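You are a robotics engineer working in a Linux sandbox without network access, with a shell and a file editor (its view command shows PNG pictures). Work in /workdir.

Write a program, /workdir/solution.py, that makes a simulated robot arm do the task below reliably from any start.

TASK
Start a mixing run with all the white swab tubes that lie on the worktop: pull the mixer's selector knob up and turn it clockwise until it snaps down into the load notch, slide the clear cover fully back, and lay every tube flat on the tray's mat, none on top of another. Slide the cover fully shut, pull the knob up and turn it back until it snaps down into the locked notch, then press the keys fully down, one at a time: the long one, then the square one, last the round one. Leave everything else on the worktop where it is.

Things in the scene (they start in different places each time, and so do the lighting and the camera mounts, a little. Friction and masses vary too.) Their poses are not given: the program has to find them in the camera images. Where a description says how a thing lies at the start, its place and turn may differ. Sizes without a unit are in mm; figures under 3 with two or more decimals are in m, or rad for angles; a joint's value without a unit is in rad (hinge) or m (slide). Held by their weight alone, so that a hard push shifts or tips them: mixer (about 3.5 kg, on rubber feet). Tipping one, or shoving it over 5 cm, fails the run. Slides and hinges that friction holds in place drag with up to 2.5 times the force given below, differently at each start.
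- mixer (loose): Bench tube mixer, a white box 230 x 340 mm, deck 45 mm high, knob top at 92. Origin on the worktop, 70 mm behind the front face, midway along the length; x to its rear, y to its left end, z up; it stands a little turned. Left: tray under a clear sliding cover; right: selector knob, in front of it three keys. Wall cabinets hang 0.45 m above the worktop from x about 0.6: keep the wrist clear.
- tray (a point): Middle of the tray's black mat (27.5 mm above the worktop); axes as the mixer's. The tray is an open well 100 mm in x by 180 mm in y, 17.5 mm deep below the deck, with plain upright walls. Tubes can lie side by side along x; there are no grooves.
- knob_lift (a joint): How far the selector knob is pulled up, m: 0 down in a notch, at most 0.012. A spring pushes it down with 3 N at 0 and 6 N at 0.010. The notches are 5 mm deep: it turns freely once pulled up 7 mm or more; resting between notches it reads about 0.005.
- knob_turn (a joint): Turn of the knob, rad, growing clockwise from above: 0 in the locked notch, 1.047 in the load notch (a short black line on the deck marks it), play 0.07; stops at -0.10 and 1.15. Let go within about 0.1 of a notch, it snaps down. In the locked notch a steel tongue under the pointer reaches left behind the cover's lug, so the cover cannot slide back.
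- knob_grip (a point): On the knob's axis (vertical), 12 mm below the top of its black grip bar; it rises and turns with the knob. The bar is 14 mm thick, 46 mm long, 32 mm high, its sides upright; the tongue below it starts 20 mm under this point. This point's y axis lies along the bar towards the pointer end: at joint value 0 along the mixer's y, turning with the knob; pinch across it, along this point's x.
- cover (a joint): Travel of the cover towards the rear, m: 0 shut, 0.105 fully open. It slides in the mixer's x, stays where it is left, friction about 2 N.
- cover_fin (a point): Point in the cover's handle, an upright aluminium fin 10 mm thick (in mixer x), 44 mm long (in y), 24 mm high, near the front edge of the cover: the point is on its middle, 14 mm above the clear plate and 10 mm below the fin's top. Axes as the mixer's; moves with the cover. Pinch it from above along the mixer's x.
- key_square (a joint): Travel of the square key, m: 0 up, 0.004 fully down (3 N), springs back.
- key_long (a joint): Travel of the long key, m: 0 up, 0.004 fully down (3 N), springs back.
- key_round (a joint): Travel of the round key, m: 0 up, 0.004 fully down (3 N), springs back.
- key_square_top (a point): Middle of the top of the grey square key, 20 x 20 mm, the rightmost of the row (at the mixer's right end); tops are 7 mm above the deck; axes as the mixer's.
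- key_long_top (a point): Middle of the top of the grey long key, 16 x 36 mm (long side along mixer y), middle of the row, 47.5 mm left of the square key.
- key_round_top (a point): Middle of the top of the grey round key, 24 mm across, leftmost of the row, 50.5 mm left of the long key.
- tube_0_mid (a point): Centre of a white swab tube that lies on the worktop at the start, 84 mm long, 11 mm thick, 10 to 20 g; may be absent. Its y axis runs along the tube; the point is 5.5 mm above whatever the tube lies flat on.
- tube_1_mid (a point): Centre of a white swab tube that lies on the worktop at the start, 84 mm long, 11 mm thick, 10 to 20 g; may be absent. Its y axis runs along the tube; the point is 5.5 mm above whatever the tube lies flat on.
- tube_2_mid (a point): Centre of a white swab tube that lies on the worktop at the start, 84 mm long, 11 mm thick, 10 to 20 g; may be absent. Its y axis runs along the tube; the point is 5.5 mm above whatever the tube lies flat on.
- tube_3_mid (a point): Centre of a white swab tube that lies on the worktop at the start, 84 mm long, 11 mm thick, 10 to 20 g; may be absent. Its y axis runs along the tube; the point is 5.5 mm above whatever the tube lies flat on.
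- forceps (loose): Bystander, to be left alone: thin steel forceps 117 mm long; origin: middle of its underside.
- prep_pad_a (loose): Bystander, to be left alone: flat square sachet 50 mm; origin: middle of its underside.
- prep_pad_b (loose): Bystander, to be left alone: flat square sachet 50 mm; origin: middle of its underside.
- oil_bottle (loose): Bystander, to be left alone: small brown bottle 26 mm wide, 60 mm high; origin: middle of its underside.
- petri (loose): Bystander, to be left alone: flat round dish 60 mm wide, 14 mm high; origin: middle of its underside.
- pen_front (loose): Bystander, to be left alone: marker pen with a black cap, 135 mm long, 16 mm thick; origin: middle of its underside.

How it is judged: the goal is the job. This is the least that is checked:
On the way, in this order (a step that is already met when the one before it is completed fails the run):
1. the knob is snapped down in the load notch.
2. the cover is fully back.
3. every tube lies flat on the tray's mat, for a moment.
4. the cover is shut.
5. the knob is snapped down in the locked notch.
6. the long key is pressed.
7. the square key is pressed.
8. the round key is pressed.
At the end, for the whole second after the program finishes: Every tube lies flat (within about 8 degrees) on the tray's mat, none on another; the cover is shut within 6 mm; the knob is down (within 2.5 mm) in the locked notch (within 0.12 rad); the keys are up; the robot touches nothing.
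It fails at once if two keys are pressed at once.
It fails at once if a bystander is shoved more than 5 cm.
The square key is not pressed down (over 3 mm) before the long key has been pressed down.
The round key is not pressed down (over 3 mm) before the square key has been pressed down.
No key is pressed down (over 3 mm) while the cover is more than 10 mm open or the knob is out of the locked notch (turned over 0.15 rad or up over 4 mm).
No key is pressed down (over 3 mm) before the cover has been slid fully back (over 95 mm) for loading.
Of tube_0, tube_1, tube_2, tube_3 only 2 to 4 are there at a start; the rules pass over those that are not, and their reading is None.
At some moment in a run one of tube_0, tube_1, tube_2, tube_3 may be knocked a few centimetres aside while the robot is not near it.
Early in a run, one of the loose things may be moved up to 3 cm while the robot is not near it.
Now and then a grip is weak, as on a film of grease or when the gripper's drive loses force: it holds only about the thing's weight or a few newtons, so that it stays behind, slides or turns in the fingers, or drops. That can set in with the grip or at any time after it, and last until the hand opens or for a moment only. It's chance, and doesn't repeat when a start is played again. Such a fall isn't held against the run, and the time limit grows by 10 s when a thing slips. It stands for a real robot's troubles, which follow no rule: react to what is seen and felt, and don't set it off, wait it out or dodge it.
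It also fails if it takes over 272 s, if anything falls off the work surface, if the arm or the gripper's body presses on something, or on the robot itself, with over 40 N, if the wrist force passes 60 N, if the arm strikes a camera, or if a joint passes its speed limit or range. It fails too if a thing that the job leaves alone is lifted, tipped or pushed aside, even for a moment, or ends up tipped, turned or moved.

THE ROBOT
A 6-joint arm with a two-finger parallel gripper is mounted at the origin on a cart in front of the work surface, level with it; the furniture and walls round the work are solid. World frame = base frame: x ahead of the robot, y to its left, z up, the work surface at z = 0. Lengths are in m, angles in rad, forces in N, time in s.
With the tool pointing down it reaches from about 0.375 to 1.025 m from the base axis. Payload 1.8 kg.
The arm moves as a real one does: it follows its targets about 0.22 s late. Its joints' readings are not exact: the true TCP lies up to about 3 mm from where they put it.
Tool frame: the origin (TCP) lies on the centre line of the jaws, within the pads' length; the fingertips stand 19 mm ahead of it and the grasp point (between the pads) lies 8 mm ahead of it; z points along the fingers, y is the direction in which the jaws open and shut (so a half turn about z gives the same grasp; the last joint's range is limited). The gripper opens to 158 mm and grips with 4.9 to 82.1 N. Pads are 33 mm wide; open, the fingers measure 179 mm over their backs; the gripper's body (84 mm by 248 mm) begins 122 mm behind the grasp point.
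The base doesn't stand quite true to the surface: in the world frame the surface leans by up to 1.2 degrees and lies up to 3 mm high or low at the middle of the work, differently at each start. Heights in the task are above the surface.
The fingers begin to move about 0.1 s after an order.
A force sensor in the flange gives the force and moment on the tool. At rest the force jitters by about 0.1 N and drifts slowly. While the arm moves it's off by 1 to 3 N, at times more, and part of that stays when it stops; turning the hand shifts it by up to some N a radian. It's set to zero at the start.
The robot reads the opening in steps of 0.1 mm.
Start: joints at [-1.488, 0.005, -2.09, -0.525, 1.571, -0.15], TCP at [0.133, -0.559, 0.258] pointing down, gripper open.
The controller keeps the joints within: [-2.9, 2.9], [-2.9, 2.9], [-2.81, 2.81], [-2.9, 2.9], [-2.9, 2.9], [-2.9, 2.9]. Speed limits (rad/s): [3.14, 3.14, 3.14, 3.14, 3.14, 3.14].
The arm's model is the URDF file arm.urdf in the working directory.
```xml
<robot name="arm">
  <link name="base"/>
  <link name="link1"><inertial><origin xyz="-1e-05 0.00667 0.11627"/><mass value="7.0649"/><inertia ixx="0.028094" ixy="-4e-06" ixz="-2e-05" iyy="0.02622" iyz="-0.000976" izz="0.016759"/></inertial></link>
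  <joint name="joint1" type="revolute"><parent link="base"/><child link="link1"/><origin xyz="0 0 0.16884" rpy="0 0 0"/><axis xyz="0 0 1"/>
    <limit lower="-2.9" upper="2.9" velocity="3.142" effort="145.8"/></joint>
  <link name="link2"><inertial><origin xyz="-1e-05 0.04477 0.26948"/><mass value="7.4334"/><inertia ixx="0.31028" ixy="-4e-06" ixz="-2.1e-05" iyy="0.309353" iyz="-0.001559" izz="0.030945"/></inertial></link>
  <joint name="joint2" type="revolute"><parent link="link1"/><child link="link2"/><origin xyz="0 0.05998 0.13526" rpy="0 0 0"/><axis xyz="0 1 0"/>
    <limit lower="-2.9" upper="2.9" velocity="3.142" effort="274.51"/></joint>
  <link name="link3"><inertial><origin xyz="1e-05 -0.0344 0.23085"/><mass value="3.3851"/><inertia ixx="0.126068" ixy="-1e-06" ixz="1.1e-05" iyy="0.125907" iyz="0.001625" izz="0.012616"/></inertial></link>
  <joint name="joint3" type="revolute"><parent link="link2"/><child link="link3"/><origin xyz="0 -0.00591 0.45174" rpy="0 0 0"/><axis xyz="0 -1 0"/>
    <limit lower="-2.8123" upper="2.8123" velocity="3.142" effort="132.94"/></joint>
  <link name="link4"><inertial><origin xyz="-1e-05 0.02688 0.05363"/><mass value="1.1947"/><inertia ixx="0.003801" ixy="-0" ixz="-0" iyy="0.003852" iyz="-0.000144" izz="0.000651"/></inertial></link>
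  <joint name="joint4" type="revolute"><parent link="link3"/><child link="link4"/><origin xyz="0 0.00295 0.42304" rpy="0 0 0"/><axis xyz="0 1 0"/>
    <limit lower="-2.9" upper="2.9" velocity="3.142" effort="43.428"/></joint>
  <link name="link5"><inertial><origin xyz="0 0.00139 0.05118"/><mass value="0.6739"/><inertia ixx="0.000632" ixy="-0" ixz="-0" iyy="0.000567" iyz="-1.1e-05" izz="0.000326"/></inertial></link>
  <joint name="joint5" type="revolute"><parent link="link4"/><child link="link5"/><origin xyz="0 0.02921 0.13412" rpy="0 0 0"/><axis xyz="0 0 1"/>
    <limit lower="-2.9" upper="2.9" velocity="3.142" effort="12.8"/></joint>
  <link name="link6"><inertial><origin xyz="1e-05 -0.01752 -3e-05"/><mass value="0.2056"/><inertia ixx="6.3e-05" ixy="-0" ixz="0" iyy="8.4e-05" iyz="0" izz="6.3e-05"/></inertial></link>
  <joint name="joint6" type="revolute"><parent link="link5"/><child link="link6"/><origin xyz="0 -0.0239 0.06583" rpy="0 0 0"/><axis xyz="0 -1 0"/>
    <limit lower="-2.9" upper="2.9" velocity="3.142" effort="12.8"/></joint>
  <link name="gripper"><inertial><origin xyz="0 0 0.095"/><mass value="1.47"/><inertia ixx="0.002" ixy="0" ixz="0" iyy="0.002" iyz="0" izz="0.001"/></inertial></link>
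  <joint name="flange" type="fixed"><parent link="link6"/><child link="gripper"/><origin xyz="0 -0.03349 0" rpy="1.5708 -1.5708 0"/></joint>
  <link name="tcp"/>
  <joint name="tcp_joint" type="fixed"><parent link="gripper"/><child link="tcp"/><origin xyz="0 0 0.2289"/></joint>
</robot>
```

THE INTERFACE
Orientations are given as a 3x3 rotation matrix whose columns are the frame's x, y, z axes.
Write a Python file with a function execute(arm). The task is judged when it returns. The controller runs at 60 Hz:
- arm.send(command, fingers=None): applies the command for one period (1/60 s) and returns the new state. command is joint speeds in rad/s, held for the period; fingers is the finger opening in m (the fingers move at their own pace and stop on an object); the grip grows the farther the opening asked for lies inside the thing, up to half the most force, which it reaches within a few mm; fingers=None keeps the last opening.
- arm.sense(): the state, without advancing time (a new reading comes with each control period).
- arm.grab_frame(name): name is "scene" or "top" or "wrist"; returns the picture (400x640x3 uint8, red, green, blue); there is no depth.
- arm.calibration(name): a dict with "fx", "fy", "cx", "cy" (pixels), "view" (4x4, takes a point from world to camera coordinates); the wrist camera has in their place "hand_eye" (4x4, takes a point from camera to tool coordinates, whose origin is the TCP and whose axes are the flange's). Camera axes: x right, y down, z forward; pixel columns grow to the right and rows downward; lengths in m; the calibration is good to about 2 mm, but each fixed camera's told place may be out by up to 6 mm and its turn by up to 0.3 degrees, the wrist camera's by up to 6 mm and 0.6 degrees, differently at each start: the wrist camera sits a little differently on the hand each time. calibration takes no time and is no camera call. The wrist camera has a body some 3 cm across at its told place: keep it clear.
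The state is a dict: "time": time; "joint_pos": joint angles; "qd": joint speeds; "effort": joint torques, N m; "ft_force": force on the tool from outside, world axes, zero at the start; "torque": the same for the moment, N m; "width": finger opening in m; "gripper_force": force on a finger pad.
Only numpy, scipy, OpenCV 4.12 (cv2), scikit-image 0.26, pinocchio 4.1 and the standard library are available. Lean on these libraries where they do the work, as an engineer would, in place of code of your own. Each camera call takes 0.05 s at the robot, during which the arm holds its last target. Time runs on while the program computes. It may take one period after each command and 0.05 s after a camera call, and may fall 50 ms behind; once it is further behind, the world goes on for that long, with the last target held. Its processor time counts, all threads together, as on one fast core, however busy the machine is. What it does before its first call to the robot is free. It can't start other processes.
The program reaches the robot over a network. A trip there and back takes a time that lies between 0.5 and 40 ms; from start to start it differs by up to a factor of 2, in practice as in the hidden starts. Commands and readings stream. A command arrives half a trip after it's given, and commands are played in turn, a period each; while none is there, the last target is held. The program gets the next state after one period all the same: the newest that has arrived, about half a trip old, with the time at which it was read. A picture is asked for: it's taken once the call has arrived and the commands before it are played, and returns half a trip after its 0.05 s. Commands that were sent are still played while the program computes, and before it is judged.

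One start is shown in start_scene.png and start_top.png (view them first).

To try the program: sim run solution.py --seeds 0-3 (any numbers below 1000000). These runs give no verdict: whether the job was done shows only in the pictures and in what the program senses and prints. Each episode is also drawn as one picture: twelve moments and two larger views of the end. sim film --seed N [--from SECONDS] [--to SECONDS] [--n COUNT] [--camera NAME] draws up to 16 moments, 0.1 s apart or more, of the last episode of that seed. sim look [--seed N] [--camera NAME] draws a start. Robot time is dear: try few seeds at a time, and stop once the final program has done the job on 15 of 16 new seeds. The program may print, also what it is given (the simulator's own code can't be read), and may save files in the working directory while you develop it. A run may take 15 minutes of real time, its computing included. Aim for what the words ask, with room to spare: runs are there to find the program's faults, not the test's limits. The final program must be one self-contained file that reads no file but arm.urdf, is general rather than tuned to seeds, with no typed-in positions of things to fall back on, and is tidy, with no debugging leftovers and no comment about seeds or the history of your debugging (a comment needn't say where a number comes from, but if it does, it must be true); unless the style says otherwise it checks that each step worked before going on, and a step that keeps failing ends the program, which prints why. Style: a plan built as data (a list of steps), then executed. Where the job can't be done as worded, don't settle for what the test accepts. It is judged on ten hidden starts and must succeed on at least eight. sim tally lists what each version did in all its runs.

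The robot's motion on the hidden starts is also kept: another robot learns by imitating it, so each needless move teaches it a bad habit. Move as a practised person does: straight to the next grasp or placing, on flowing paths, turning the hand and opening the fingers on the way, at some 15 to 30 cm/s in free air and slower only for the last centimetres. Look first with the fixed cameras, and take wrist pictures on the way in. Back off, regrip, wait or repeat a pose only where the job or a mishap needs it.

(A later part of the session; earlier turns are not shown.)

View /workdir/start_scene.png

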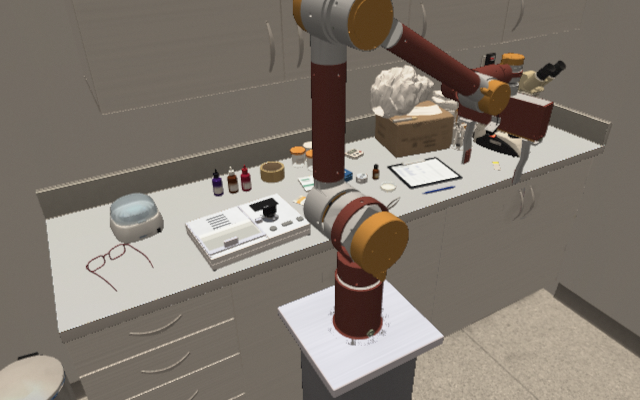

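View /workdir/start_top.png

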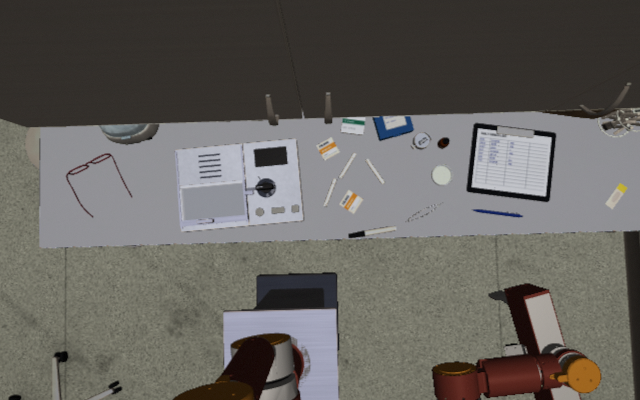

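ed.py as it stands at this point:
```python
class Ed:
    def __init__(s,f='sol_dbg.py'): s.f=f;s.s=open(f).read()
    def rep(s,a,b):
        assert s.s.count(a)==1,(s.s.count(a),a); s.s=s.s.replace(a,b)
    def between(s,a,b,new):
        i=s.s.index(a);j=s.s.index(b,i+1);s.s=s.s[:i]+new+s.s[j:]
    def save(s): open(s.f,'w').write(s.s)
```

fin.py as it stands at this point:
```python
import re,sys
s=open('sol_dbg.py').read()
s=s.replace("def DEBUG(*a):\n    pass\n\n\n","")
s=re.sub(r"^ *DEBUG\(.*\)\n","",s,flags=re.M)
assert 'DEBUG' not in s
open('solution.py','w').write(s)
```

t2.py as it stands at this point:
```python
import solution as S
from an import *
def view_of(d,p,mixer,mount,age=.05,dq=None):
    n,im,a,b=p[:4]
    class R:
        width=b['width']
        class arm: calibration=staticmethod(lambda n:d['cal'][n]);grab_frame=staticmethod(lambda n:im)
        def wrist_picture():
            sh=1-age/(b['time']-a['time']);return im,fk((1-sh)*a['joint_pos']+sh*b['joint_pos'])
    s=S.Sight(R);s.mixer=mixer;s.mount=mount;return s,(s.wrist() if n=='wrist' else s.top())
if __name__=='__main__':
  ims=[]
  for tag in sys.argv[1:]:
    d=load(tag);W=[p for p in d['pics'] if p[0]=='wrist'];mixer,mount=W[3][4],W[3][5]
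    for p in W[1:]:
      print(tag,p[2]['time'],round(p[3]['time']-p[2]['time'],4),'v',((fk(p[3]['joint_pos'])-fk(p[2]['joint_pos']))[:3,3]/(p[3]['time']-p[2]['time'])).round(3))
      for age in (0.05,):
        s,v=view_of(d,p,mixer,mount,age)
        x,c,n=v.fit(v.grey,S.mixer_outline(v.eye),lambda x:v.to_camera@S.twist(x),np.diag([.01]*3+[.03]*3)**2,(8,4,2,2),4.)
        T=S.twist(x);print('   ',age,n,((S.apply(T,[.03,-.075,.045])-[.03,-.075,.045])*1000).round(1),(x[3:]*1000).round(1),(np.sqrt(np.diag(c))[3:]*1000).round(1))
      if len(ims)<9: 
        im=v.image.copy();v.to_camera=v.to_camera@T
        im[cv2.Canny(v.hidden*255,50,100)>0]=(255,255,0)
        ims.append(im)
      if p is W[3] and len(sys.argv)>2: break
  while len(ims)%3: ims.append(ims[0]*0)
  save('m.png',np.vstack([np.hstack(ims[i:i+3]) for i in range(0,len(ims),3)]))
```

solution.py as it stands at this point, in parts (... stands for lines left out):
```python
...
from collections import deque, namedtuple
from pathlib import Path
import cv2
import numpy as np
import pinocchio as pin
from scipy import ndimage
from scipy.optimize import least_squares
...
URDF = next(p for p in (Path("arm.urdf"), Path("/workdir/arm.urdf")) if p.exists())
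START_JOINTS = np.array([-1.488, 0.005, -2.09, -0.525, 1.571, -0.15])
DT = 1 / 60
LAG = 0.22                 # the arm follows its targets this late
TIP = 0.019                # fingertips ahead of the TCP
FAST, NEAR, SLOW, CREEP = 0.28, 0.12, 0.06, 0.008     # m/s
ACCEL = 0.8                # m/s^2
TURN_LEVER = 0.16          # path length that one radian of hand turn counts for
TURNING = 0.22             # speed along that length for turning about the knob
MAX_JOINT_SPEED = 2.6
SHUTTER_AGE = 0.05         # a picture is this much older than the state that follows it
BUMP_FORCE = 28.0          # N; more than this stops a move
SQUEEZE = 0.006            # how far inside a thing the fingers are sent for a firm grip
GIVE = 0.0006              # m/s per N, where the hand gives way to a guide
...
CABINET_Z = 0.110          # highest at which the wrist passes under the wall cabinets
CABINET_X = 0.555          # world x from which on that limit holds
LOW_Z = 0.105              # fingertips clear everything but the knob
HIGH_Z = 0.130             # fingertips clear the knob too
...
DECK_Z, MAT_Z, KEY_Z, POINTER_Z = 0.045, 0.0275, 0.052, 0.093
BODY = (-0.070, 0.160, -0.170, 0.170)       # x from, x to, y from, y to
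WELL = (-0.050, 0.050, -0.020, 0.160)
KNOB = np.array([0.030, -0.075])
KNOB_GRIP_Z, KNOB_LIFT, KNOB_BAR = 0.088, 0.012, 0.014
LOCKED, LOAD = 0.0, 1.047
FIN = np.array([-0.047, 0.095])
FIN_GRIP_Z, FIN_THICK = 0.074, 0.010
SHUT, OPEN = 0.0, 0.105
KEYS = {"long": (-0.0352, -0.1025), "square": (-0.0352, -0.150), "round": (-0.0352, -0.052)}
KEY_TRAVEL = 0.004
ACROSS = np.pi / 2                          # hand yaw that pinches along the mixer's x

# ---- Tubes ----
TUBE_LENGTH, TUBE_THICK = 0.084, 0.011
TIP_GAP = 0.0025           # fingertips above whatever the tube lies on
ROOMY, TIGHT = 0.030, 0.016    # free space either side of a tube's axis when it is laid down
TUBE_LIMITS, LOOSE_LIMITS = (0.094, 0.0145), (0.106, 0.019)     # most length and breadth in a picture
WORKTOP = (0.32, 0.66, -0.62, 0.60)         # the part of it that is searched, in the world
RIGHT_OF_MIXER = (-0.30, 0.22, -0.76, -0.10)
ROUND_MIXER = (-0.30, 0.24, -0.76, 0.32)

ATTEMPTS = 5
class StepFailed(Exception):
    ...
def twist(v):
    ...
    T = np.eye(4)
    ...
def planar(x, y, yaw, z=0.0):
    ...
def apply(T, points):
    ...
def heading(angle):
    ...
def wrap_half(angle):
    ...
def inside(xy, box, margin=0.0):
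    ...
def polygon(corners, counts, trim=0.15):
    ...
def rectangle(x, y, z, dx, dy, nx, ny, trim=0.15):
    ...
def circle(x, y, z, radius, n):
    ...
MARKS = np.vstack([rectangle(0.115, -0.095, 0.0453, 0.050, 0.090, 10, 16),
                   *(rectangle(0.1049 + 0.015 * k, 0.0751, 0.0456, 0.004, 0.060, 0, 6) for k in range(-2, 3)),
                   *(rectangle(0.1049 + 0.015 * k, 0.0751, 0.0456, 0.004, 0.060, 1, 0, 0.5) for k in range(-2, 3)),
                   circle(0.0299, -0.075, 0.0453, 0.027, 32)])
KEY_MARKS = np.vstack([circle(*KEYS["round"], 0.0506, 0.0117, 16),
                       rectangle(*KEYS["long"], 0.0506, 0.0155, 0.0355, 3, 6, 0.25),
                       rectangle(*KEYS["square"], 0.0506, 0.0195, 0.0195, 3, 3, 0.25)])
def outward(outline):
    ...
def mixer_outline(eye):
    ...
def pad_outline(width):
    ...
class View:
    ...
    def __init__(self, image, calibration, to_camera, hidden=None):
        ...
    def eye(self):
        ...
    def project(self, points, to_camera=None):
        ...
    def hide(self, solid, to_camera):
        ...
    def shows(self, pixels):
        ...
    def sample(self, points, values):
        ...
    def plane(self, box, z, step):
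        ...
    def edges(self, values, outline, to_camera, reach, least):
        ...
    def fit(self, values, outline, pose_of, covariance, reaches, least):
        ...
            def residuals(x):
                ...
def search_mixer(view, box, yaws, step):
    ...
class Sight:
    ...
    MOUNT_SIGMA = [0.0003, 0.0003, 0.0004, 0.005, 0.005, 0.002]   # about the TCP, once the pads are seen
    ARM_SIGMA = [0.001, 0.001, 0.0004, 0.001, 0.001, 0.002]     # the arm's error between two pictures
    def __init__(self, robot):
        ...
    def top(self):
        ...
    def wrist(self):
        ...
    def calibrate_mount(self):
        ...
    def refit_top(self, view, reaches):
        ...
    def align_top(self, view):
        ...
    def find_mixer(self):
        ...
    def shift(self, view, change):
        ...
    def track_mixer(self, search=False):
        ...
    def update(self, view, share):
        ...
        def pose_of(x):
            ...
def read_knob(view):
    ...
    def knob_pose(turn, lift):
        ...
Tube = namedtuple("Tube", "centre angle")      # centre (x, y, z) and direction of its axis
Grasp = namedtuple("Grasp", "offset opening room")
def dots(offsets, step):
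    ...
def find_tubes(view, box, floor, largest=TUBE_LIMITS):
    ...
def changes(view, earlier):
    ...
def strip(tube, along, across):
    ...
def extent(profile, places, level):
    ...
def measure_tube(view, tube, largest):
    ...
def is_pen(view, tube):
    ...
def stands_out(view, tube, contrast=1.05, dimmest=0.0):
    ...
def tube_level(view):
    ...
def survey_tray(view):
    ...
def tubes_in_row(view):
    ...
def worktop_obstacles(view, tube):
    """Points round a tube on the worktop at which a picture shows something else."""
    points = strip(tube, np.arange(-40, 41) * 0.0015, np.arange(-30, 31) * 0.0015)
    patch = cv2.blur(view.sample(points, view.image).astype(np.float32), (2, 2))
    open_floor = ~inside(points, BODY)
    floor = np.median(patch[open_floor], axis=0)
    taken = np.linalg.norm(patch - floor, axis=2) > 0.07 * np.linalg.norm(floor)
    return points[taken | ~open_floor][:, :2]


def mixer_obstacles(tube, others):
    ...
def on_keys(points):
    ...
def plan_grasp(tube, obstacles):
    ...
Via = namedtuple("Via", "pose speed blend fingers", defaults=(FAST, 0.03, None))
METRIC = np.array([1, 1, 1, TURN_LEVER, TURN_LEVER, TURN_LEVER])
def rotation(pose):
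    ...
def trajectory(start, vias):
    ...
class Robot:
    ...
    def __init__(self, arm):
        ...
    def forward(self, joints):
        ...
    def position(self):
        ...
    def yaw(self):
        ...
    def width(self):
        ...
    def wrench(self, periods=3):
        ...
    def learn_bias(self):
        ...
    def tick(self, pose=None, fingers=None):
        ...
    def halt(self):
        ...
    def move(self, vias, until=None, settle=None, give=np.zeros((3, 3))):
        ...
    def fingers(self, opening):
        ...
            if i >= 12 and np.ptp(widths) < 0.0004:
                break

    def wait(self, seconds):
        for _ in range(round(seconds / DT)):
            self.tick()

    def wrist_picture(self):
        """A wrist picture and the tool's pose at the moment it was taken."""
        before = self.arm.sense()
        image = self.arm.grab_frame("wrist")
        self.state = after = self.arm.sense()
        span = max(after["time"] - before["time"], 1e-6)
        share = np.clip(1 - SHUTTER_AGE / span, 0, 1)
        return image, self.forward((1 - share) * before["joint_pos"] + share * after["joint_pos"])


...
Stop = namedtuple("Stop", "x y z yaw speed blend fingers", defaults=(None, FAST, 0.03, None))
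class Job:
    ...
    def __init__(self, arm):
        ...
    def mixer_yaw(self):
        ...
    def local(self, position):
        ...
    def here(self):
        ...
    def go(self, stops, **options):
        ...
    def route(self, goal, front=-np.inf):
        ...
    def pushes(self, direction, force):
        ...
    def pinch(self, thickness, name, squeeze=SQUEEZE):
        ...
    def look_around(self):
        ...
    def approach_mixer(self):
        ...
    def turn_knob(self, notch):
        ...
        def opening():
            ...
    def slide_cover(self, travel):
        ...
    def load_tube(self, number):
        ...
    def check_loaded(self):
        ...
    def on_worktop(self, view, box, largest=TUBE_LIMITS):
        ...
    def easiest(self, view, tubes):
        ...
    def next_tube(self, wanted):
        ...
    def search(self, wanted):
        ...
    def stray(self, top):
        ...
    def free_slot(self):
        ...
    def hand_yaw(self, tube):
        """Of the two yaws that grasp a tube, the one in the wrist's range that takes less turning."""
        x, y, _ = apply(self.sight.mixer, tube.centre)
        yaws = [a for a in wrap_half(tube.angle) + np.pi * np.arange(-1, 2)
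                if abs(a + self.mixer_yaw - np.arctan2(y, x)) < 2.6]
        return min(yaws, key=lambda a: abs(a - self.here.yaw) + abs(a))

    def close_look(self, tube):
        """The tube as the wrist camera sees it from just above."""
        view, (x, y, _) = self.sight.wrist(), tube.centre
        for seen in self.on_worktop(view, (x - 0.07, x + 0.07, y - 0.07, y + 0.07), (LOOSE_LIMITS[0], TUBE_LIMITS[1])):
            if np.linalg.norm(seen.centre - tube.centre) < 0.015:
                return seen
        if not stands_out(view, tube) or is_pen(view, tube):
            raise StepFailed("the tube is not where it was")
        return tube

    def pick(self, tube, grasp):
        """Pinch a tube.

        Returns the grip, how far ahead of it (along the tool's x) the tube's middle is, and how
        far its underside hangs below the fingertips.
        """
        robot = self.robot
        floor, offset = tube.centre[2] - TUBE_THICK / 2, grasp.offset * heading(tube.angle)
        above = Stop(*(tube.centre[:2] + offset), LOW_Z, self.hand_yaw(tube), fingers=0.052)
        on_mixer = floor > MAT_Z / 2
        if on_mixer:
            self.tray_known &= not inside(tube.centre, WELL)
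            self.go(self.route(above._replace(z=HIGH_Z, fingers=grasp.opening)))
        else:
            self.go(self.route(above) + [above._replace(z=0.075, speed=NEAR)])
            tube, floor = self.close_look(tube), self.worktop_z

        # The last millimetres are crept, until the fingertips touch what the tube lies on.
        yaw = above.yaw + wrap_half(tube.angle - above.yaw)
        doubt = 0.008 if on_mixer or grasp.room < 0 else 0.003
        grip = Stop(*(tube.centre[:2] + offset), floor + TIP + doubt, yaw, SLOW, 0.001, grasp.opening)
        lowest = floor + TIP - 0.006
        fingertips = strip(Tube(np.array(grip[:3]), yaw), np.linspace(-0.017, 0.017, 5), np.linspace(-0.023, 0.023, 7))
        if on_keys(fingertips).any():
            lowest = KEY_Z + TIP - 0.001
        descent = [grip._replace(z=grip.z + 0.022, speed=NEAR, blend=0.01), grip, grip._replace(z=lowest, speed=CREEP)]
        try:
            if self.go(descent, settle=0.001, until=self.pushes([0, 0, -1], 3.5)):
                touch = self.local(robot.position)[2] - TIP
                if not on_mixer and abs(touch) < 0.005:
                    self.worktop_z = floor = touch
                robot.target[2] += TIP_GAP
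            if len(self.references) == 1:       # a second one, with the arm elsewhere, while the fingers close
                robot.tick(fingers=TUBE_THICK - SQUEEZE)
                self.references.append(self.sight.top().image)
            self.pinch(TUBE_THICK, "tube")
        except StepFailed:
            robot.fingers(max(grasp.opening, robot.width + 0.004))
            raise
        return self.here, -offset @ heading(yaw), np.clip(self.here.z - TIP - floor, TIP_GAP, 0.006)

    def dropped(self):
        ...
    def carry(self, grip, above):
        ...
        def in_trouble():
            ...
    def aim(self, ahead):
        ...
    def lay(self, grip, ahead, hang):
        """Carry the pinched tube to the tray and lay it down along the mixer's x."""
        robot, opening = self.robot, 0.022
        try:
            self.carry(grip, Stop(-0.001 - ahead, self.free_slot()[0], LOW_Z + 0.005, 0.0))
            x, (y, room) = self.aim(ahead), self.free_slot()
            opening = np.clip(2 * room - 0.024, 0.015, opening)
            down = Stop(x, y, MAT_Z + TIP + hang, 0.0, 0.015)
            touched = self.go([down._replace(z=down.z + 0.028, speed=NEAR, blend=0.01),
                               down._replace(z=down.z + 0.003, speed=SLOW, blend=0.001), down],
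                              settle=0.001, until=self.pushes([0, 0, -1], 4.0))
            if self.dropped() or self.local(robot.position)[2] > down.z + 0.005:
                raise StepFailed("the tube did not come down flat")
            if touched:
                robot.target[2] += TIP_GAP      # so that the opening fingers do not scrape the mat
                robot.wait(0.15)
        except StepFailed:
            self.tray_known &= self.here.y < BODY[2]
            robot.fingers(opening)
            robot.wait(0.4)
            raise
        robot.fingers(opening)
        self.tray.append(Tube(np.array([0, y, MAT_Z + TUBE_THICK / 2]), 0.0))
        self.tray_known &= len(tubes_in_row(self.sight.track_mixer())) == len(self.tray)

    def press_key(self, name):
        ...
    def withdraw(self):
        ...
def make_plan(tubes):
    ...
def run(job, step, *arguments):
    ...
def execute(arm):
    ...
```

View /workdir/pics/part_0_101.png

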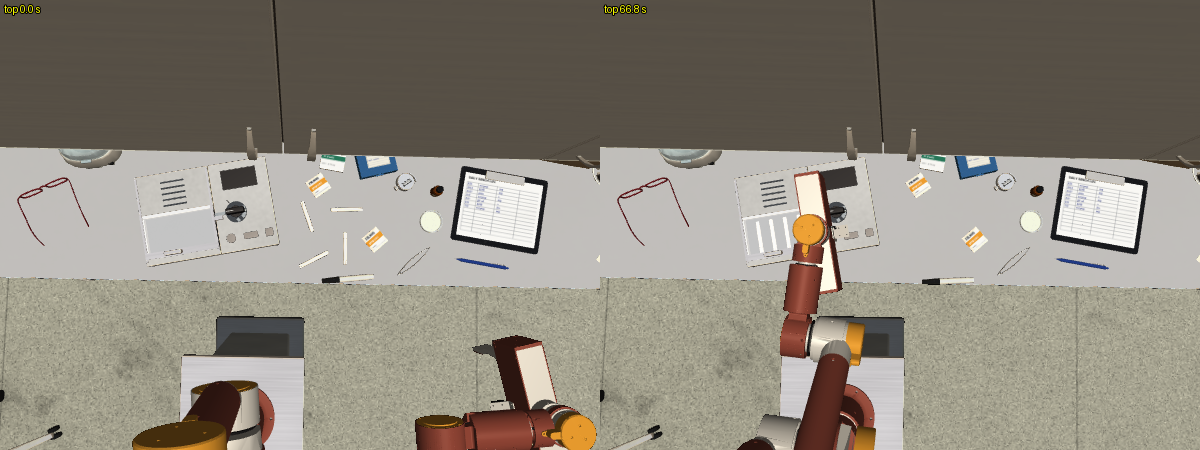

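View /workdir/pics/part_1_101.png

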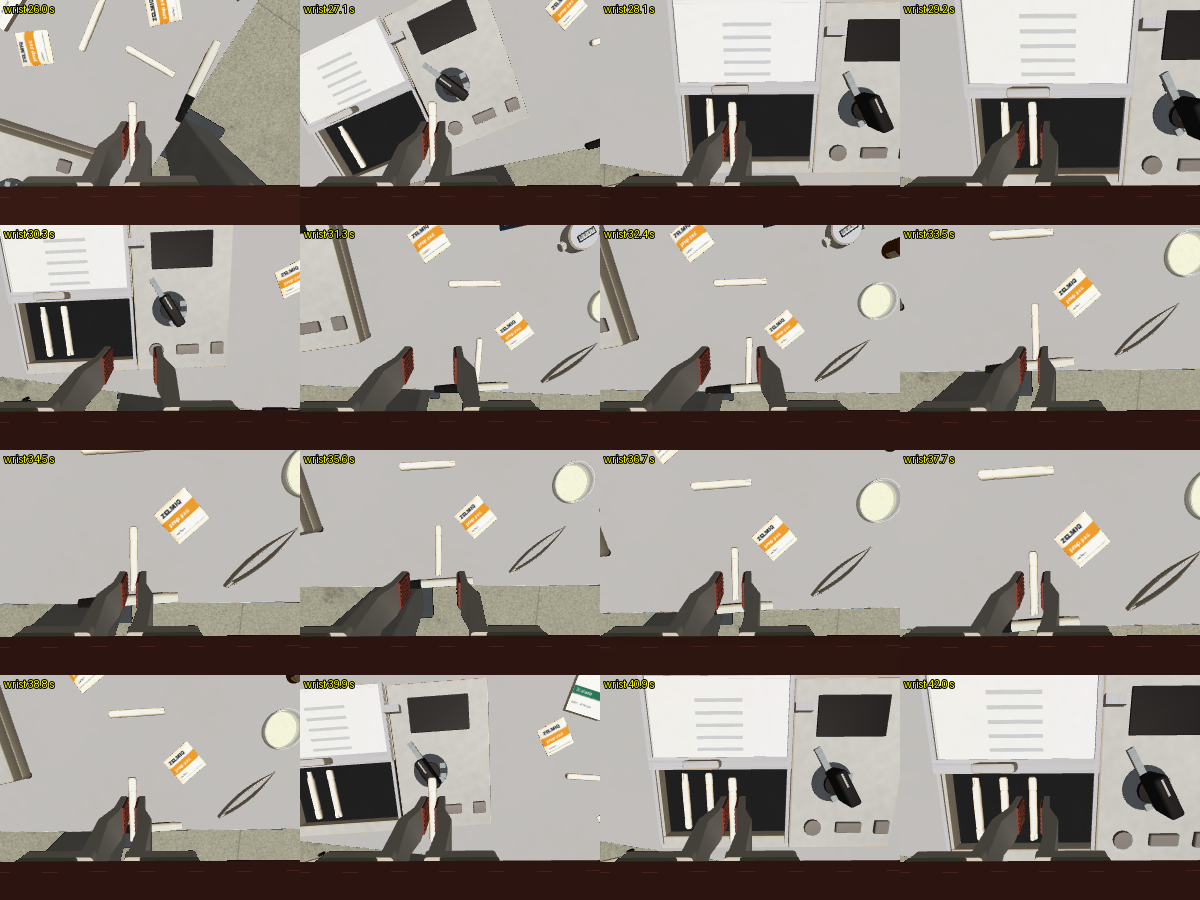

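```bash
cd /workdir; (cat sol_dbg.py devtail.py; echo "_BARS=True") > dev.py; sim run dev.py --seeds 101,100 | grep -v -E "lift|pads|study|row|ahead" | awk '!/ bar / || ($1>28 && $1<38)'; cat an.py
```

```text
seed 101: ran (70.83 s, 1.6 s of it while the program computed)
  peaks (forces smoothed over 0.04 s; joint_speed as a share of its limit): {'wrist_N': 21.53, 'joint_speed': 0.48}
  printed:
    tag 15106
    0.00 stand 1.2990532 1.634188
    0.00 stand 1.3052485 1.6379988
    0.00 stand 1.2954366 1.6332647
    0.00 stand 1.3096149 1.6273758
    8.28 knob 1.0296 -0.0
    12.57 cover 0.1044 0.0099
    12.94 top error [0.0002 0.0004]
    12.94 stand 1.2921816 1.6228594
    12.94 stand 1.2956648 1.6244504
    12.94 stand 1.3025633 1.6162388
    12.94 stand 1.2856654 1.6211686
    12.94 stand 1.0560274 1.0719504
    12.94 pick [-0.1223 -0.2538  0.0055] -1.27 [0.    0.024 0.036]
    15.38 stand 1.2734364 1.5967171
    15.38 tube [0.0002 0.0017 0.    ] 0.0008
    16.68 touched 0.0005
    20.77 placed [-0.0012  0.1293  0.0499] 0.0106 False
    21.12 known True
    21.12 stand 1.2965623 1.630379
    21.12 stand 1.2848212 1.6209644
    21.12 stand 1.3048354 1.6160281
    21.12 stand 1.023038 1.0631807
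    21.12 pick [-0.0084 -0.2548  0.0055] 0.15 [0.     0.024  0.0225]
    23.57 stand 1.2706758 1.5854508
    23.57 tube [-0.0007  0.0021  0.    ] 0.0121
    24.96 touched 0.0003
    26.32 >>> load_tube 2: the grip on the tube is weak
    27.32 stand 1.2707641 1.5928468
    27.32 stand 1.2801095 1.5949646
    27.32 pick [-0.0115 -0.252   0.0055] 0.17 [0.     0.024  0.0085]
    27.83 stand 1.2719063 1.5889752
    27.83 tube [0.0001 0.0007 0.    ] -0.0018
    29.18 touched 0.0003
    32.62 placed [0.001  0.0943 0.0498] 0.0106 False
    32.97 known True
    32.97 bar [-0.005 -0.346  0.006] 85.0 8.5 0
    32.97 stand 1.2987202 1.6352676
    32.97 bar [-0.133 -0.352  0.006] 87.0 12.5 0
    32.97 stand 1.3002583 1.6302588
    32.97 bar [ 0.173 -0.301  0.006] 75.0 18.5 0
    32.97 bar [-0.213 -0.107  0.006] 52.0 25.5 0
    32.97 bar [-0.234 -0.169  0.006] 83.0 18.0 0
    32.97 bar [-0.296 -0.571  0.006] 22.0 25.5 0
    32.97 bar [-0.282 -0.499  0.006] 76.0 13.5 0
    32.97 stand 1.0189009 1.0560224
    32.97 bar [-0.297 -0.376  0.006] 11.0 9.5 0
    32.97 bar [-0.09  -0.391  0.006] 54.0 5.5 0
    32.97 bar [-0.196 -0.21   0.006] 27.0 14.5 0
    32.97 bar [-0.276 -0.434  0.006] 0.0 7.5 0
    32.97 bar [-0.287 -0.285  0.006] 7.0 25.5 0
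    32.97 pick [-0.1407 -0.3488  0.0055] -0.19 [0.     0.024  0.0195]
    35.67 bar [-0.119 -0.354  0.006] 90.0 10.5 0
    35.67 stand 1.2801801 1.599525
    35.67 tube [-0.0026  0.0006  0.    ] 0.0006
    37.07 touched 0.0
    38.43 >>> load_tube 3: the grip on the tube is weak
    39.43 stand 1.2768385 1.6013615
    39.43 pick [-0.1443 -0.3449  0.0055] -0.19 [0.    0.024 0.01 ]
    39.97 stand 1.2821306 1.6027743
    39.97 tube [-0.0002  0.0001  0.    ] -0.0017
    41.32 touched 0.0
    45.09 placed [-0.0012  0.0583  0.0499] 0.0106 False
    45.44 known True
    45.44 stand 1.2963235 1.6318111
    45.44 stand 1.0648628 1.0790131
    45.44 pick [-0.0076 -0.3604  0.0055] 1.43 [0.    0.024 0.042]
    48.28 stand 1.2754115 1.5909125
    48.28 tube [-0.     0.001  0.   ] 0.001
    49.75 touched -0.0009
    53.53 placed [-0.0008  0.0222  0.0499] 0.0106 False
    53.88 known True
    58.15 cover 0.0 0.0099
    63.55 knob 0.0022 -0.0005
    65.35 key True 0.0035
    66.90 key True 0.0036
    68.58 key True 0.0035
    69.42 >>> The mixing run is started.
seed 100: ran (60.83 s, 1.07 s of it while the program computed)
  peaks (forces smoothed over 0.04 s; joint_speed as a share of its limit): {'wrist_N': 40.05, 'joint_speed': 0.52}
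  printed:
    tag 16321
    0.00 stand 1.2767226 1.6123581
    0.00 stand 1.2618462 1.6063529
    0.00 stand 1.2766645 1.608989
    8.07 knob 1.0234 -0.0009
    12.19 cover 0.1048 0.0099
    12.56 top error [-0.0028 -0.009 ]
    12.56 stand 1.2657919 1.6001667
    12.56 stand 1.2547619 1.593468
    12.56 stand 1.2669286 1.5891142
    12.56 pick [-0.0084 -0.2857  0.0055] 0.82 [0.    0.024 1.   ]
    14.94 stand 1.2629321 1.574948
    14.94 tube [ 0.0002 -0.0005  0.    ] 0.0043
    16.29 touched 0.0001
    20.09 placed [0.0004 0.1293 0.0499] 0.0108 False
    20.44 known True
    20.44 stand 1.2701671 1.605779
    20.44 stand 1.2706758 1.5960336
    20.44 pick [-0.0373 -0.423   0.0055] -0.43 [0.    0.024 1.   ]
    23.52 stand 1.2631952 1.5745088
    23.52 tube [-0.0016 -0.0009  0.    ] 0.0033
    25.04 touched -0.0014
    29.11 placed [0.0003 0.0942 0.0499] 0.0106 False
    29.47 known True
    29.47 bar [-0.134 -0.468  0.006] 98.0 18.5 0
    29.47 bar [ 0.072 -0.489  0.006] 85.0 8.5 0
    29.47 stand 1.2681941 1.5930889
    29.47 bar [-0.246 -0.528  0.006] 73.0 14.0 0
    29.47 stand 1.0555485 1.0622886
    29.47 bar [-0.188 -0.21   0.006] 19.0 13.0 0
    29.47 bar [-0.17  -0.313  0.006] 83.0 23.0 0
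    29.47 bar [-0.278 -0.59   0.006] 31.0 17.5 0
    29.47 bar [-0.201 -0.234  0.006] 69.0 21.5 0
    29.47 bar [-0.284 -0.552  0.006] 11.0 24.5 0
    29.47 bar [-0.285 -0.647  0.006] 0.0 12.5 0
    29.47 bar [-0.239 -0.6    0.006] 34.0 25.5 0
    29.47 bar [-0.263 -0.597  0.006] 26.0 16.0 0
    29.47 bar [-0.271 -0.686  0.006] 0.0 21.0 0
    29.47 bar [-0.272 -0.493  0.006] 55.0 12.5 0
    29.47 bar [-0.212 -0.106  0.006] 70.0 25.5 0
    29.47 pick [ 0.0675 -0.4982  0.0055] 1.08 [0.     0.024  0.0205]
    32.73 bar [ 0.068 -0.497  0.006] 85.0 8.5 0
    32.73 stand 1.2705661 1.5840381
    32.73 tube [-0.      0.0005  0.    ] 0.0028
    34.13 touched -0.0016
    35.83 >>> load_tube 3: the grip on the tube is weak
    36.95 bar [ 0.074 -0.484  0.006] 83.0 9.0 0
    36.95 stand 1.2569584 1.575458
    36.95 bar [ 0.185 -0.533  0.006] 4.0 25.5 0
    36.95 pick [ 0.0676 -0.4969  0.0055] 1.08 [0.     0.024  0.0085]
    37.43 bar [ 0.071 -0.49   0.006] 83.0 9.5 0
    37.43 stand 1.2607123 1.5817065
    37.43 tube [0.0006 0.0006 0.    ] -0.0006
    38.80 touched -0.0016
    43.10 placed [0.0002 0.0601 0.0499] 0.0106 False
    43.45 known True
    47.86 cover 0.0 0.0099
    53.18 knob 0.0022 -0.0008
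    55.02 key True 0.004
    56.57 key True 0.0042
    58.38 key True 0.0038
    59.28 >>> The mixing run is started.
seed 100 drawn, picture: /workdir/pics/film_29_100.png
seed 101 drawn, picture: /workdir/pics/film_29_101.png
2 run
import sys
from u import *
from p1 import fk
import solution; sys.modules["program"]=solution
def load(tag): return pickle.load(open(f'd/r_{tag}.pkl','rb'))
def arrs(d):
    L=d['log'];t=np.array([l[0]['time'] for l in L]);Mi=np.linalg.inv(L[-1][2])
    P=np.array([(Mi@fk(l[0]['joint_pos']))[:3,3] for l in L]);T=np.array([(Mi@np.r_[l[1][:3],1])[:3] for l in L])
    g=lambda k:np.array([l[0][k] for l in L])
    return t,P,T,g
if __name__=='__main__':
    d=load(sys.argv[1]);t,P,T,g=arrs(d);a,b=map(float,sys.argv[2:4]);k=(t>a)&(t<b)
    sp=np.linalg.norm(np.gradient(P,t,axis=0),axis=1)
    plot('m.png',t[k],[(n,np.c_[P[k,i],T[k,i]]*1000) for i,n in enumerate('xyz')]+[('F',g('ft_force')[k]),('T',g('torque')[k]),('w,gf',np.c_[np.minimum(g('width')[k]*1000,50),g('gripper_force')[k]]),('speed,q6d/8',np.c_[sp,abs(g('qd')[:,5])/8][k])],h=200)
    ims=[cv2.putText(p[1].copy(),'%.1f'%p[3]['time'],(5,20),0,.6,(255,255,0)) for p in d['pics'] if a<p[3]['time']<b][:12]
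    while len(ims)%3: ims.append(ims[0]*0)
    if ims: save('m2.png',np.vstack([np.hstack(ims[i:i+3]) for i in range(0,len(ims),3)]))
```

```bash
cd /workdir; python an.py 16321 0 60
```

View /workdir/m.png

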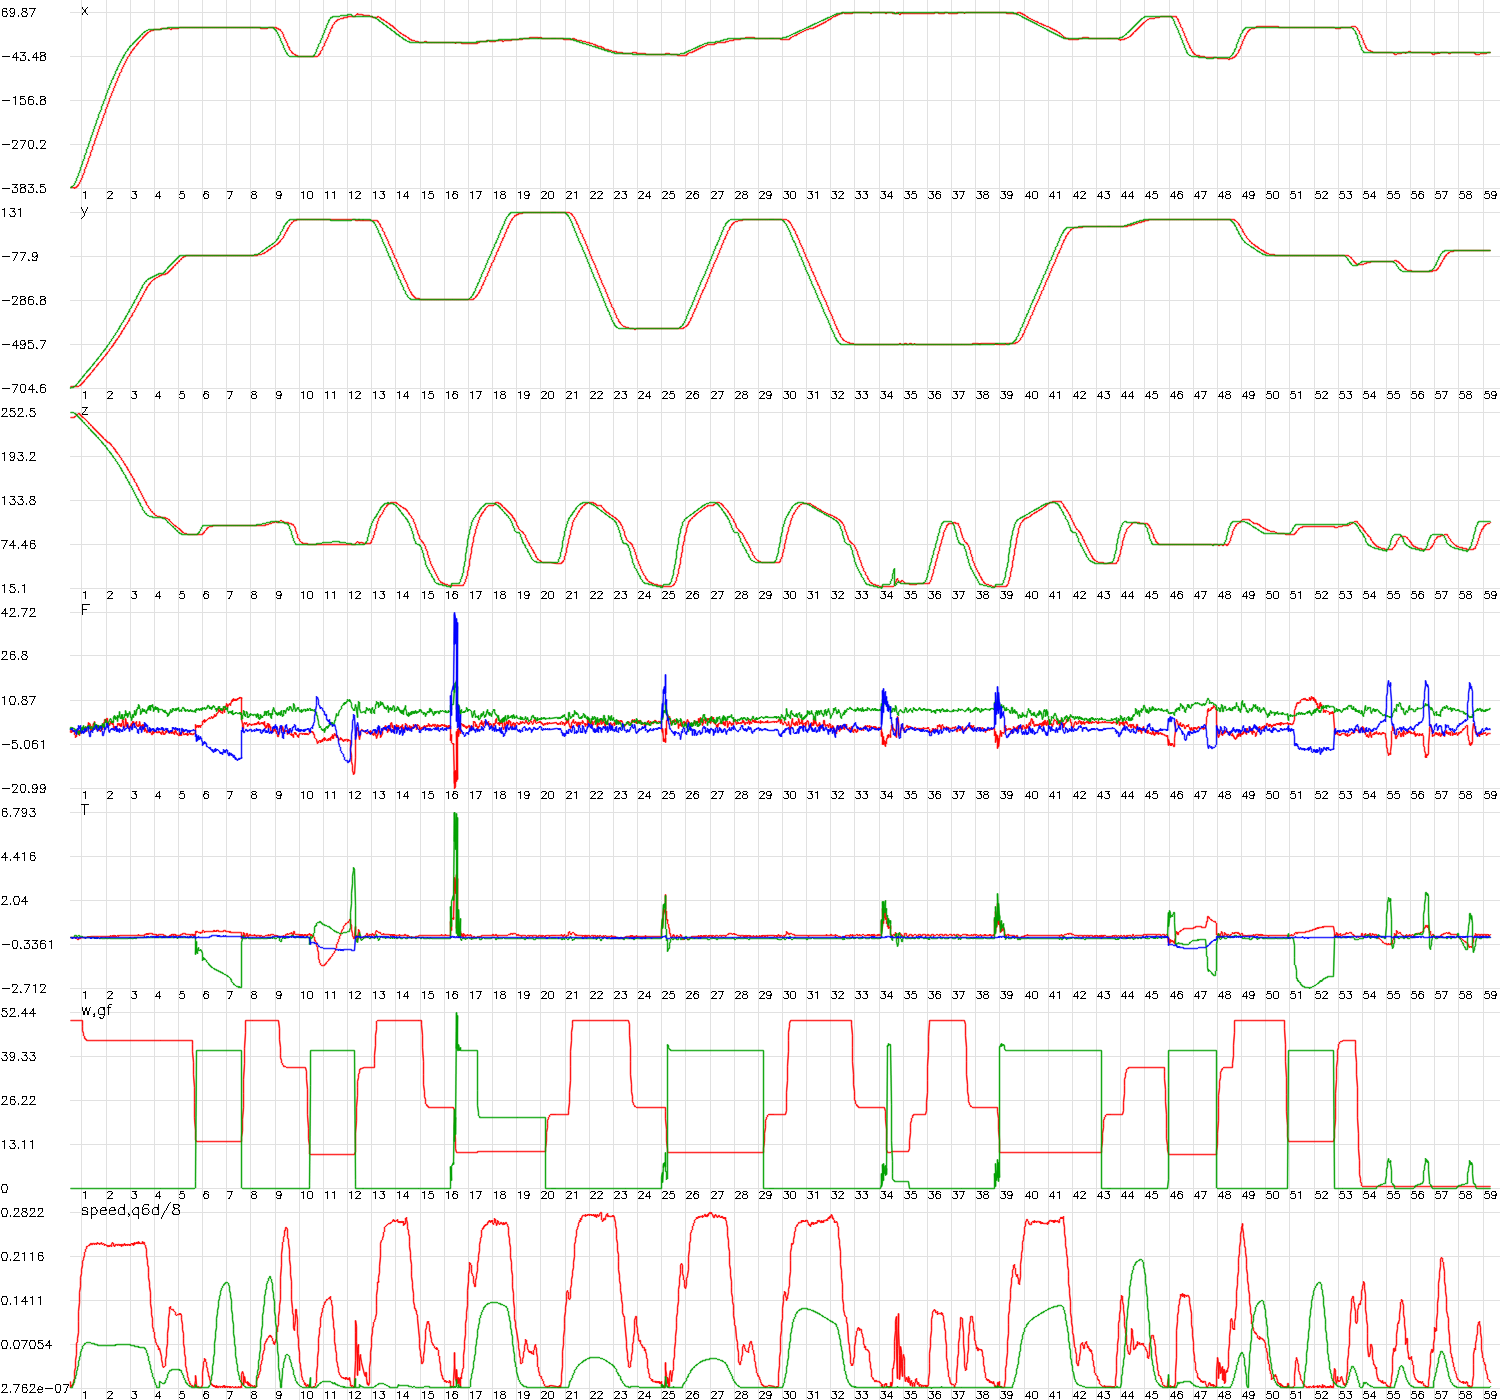

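```bash
cd /workdir; python - <<'E'
from ed import Ed
e=Ed()
e.rep("TIP_GAP = 0.0025  ","TIP_GAP = 0.0015  ")
e.rep("""                robot.target[2] += TIP_GAP
            if len(self.references)""","""                robot.ease_off()
            if len(self.references)""")
e.rep("""                robot.target[2] += TIP_GAP      # so that the opening fingers do not scrape the mat
                robot.wait(0.15)
""","""                robot.ease_off()
""")
e.rep("""    def wrist_picture(self):""","""    def ease_off(self):
        \"\"\"Rise just clear of what the fingertips touch, so that they can move without scraping it.\"\"\"
        self.target[2] += TIP_GAP
        self.wait(0.13)

    def wrist_picture(self):""")
e.rep("MAT_Z + TIP + hang, 0.0, 0.015)","MAT_Z + TIP + hang + 0.001, 0.0, 0.015)")
e.rep("""    open_floor = ~inside(points, BODY)
    floor = np.median(patch[open_floor], axis=0)
    taken = np.linalg.norm(patch - floor, axis=2) > 0.07 * np.linalg.norm(floor)
    return points[taken | ~open_floor][:, :2]""","""    on_mixer = inside(points, BODY)
    seen = view.sample(points, cv2.dilate(view.hidden, np.ones((7, 7)))) == 0
    floor = np.median(patch[seen & ~on_mixer], axis=0)
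    taken = seen & (np.linalg.norm(patch - floor, axis=2) > 0.07 * np.linalg.norm(floor))
    return points[taken | on_mixer][:, :2]""")
e.between("    def close_look(self, tube):","    def pick(",'''    def close_look(self, tube):
        """The tube as the wrist camera sees it from just above, and the grasp that suits it there."""
        view, (x, y, _) = self.sight.wrist(), tube.centre
        nearby = self.on_worktop(view, (x - 0.07, x + 0.07, y - 0.07, y + 0.07), (LOOSE_LIMITS[0], TUBE_LIMITS[1]))
        same = [seen for seen in nearby if np.linalg.norm(seen.centre - tube.centre) < 0.015]
        if not same and (not stands_out(view, tube) or is_pen(view, tube)):
            raise StepFailed("the tube is not where it was")
        DEBUG("tube", [((s.centre - tube.centre).round(4), wrap_half(s.angle - tube.angle)) for s in same])
        tube = same[0] if same else tube
        DEBUG("replan", np.round(plan_grasp(tube, worktop_obstacles(view, tube)), 4))
        return tube, plan_grasp(tube, worktop_obstacles(view, tube))

''')
e.rep("""            tube, floor = self.close_look(tube), self.worktop_z
""","""            tube, grasp = self.close_look(tube)
            floor, offset = self.worktop_z, grasp.offset * heading(tube.angle)
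""")
e.save()
E
python fin.py; cat > t9.py <<'E'
import sol_dbg as S0, solution as S
from an import *
from t2 import view_of
ims=[]
for tag in sys.argv[1:]:
    d=load(tag);M=d['msgs']
    for i,(t,a) in enumerate(M):
        if a[0]=='tube':
            pk=[b for _,b in M[:i] if b[0]=='pick'][-1]
            p=min([p for p in d['pics'] if p[0]=='wrist'],key=lambda p:abs(p[3]['time']-t))
            s,v=view_of(d,p,p[4],p[5]);J=S.Job.__new__(S.Job);J.sight=s;s.wrist=lambda v=v:v
            try: tube,g=J.close_look(S.Tube(np.array(pk[1]),pk[2]))
            except S.StepFailed as f: print(tag,t,f);continue
            print(tag,round(t,1),pk[3],np.round(g,4))
            im=v.image.copy();O=S.worktop_obstacles(v,tube)
            for q in v.project(np.c_[O,np.full(len(O),.0055)])[::2].astype(int): cv2.circle(im,q,0,(255,0,0))
            im[cv2.Canny(v.hidden*255,50,100)>0]=(255,255,0)
            ims.append(im[110:350,150:450])
while len(ims)%5: ims.append(ims[0]*0)
save('m.png',np.vstack([np.hstack(ims[i:i+5]) for i in range(0,len(ims),5)]))
E
python t9.py 15106 16321 11419 13321 11839 12483 11262
```

View /workdir/m.png

```text
15106 15.4 [0.    0.024 0.036] [0.     0.024  0.0315]
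15106 23.6 [0.     0.024  0.0225] [0.    0.024 0.024]
15106 27.8 [0.     0.024  0.0085] [0.    0.024 0.027]
15106 35.7 [0.     0.024  0.0195] [0.    0.024 0.021]
15106 40.0 [0.    0.024 0.01 ] [0.    0.024 0.021]
15106 48.3 [0.    0.024 0.042] [0.    0.024 1.   ]
16321 14.9 [0.    0.024 1.   ] [0.    0.024 1.   ]
16321 23.5 [0.    0.024 1.   ] [0.    0.024 1.   ]
16321 32.7 [0.     0.024  0.0205] [0.     0.024  0.0225]
16321 37.4 [0.     0.024  0.0085] [0.    0.024 0.021]
11419 15.4 [0.     0.024  0.0175] [0.     0.024  0.0175]
11419 23.2 [0.    0.024 0.027] [0.     0.024  0.0345]
11419 31.8 [0.    0.024 1.   ] [0.    0.024 1.   ]
11419 36.5 [0.     0.024  0.0085] [0.    0.024 1.   ]
11419 41.2 [0.     0.024  0.0085] [0.    0.024 1.   ]
13321 15.8 [0.    0.024 0.01 ] [0.    0.024 0.01 ]
13321 24.4 [0.     0.024  0.0205] [0.    0.024 1.   ]
Traceback (most recent call last):
  File "/workdir/t9.py", line 9, in <module>
    pk=[b for _,b in M[:i] if b[0]=='pick'][-1]
       ~~~~~~~~~~~~~~~~~~~~~~~~~~~~~~~~~~~~^^^^
IndexError: list index out of range
```

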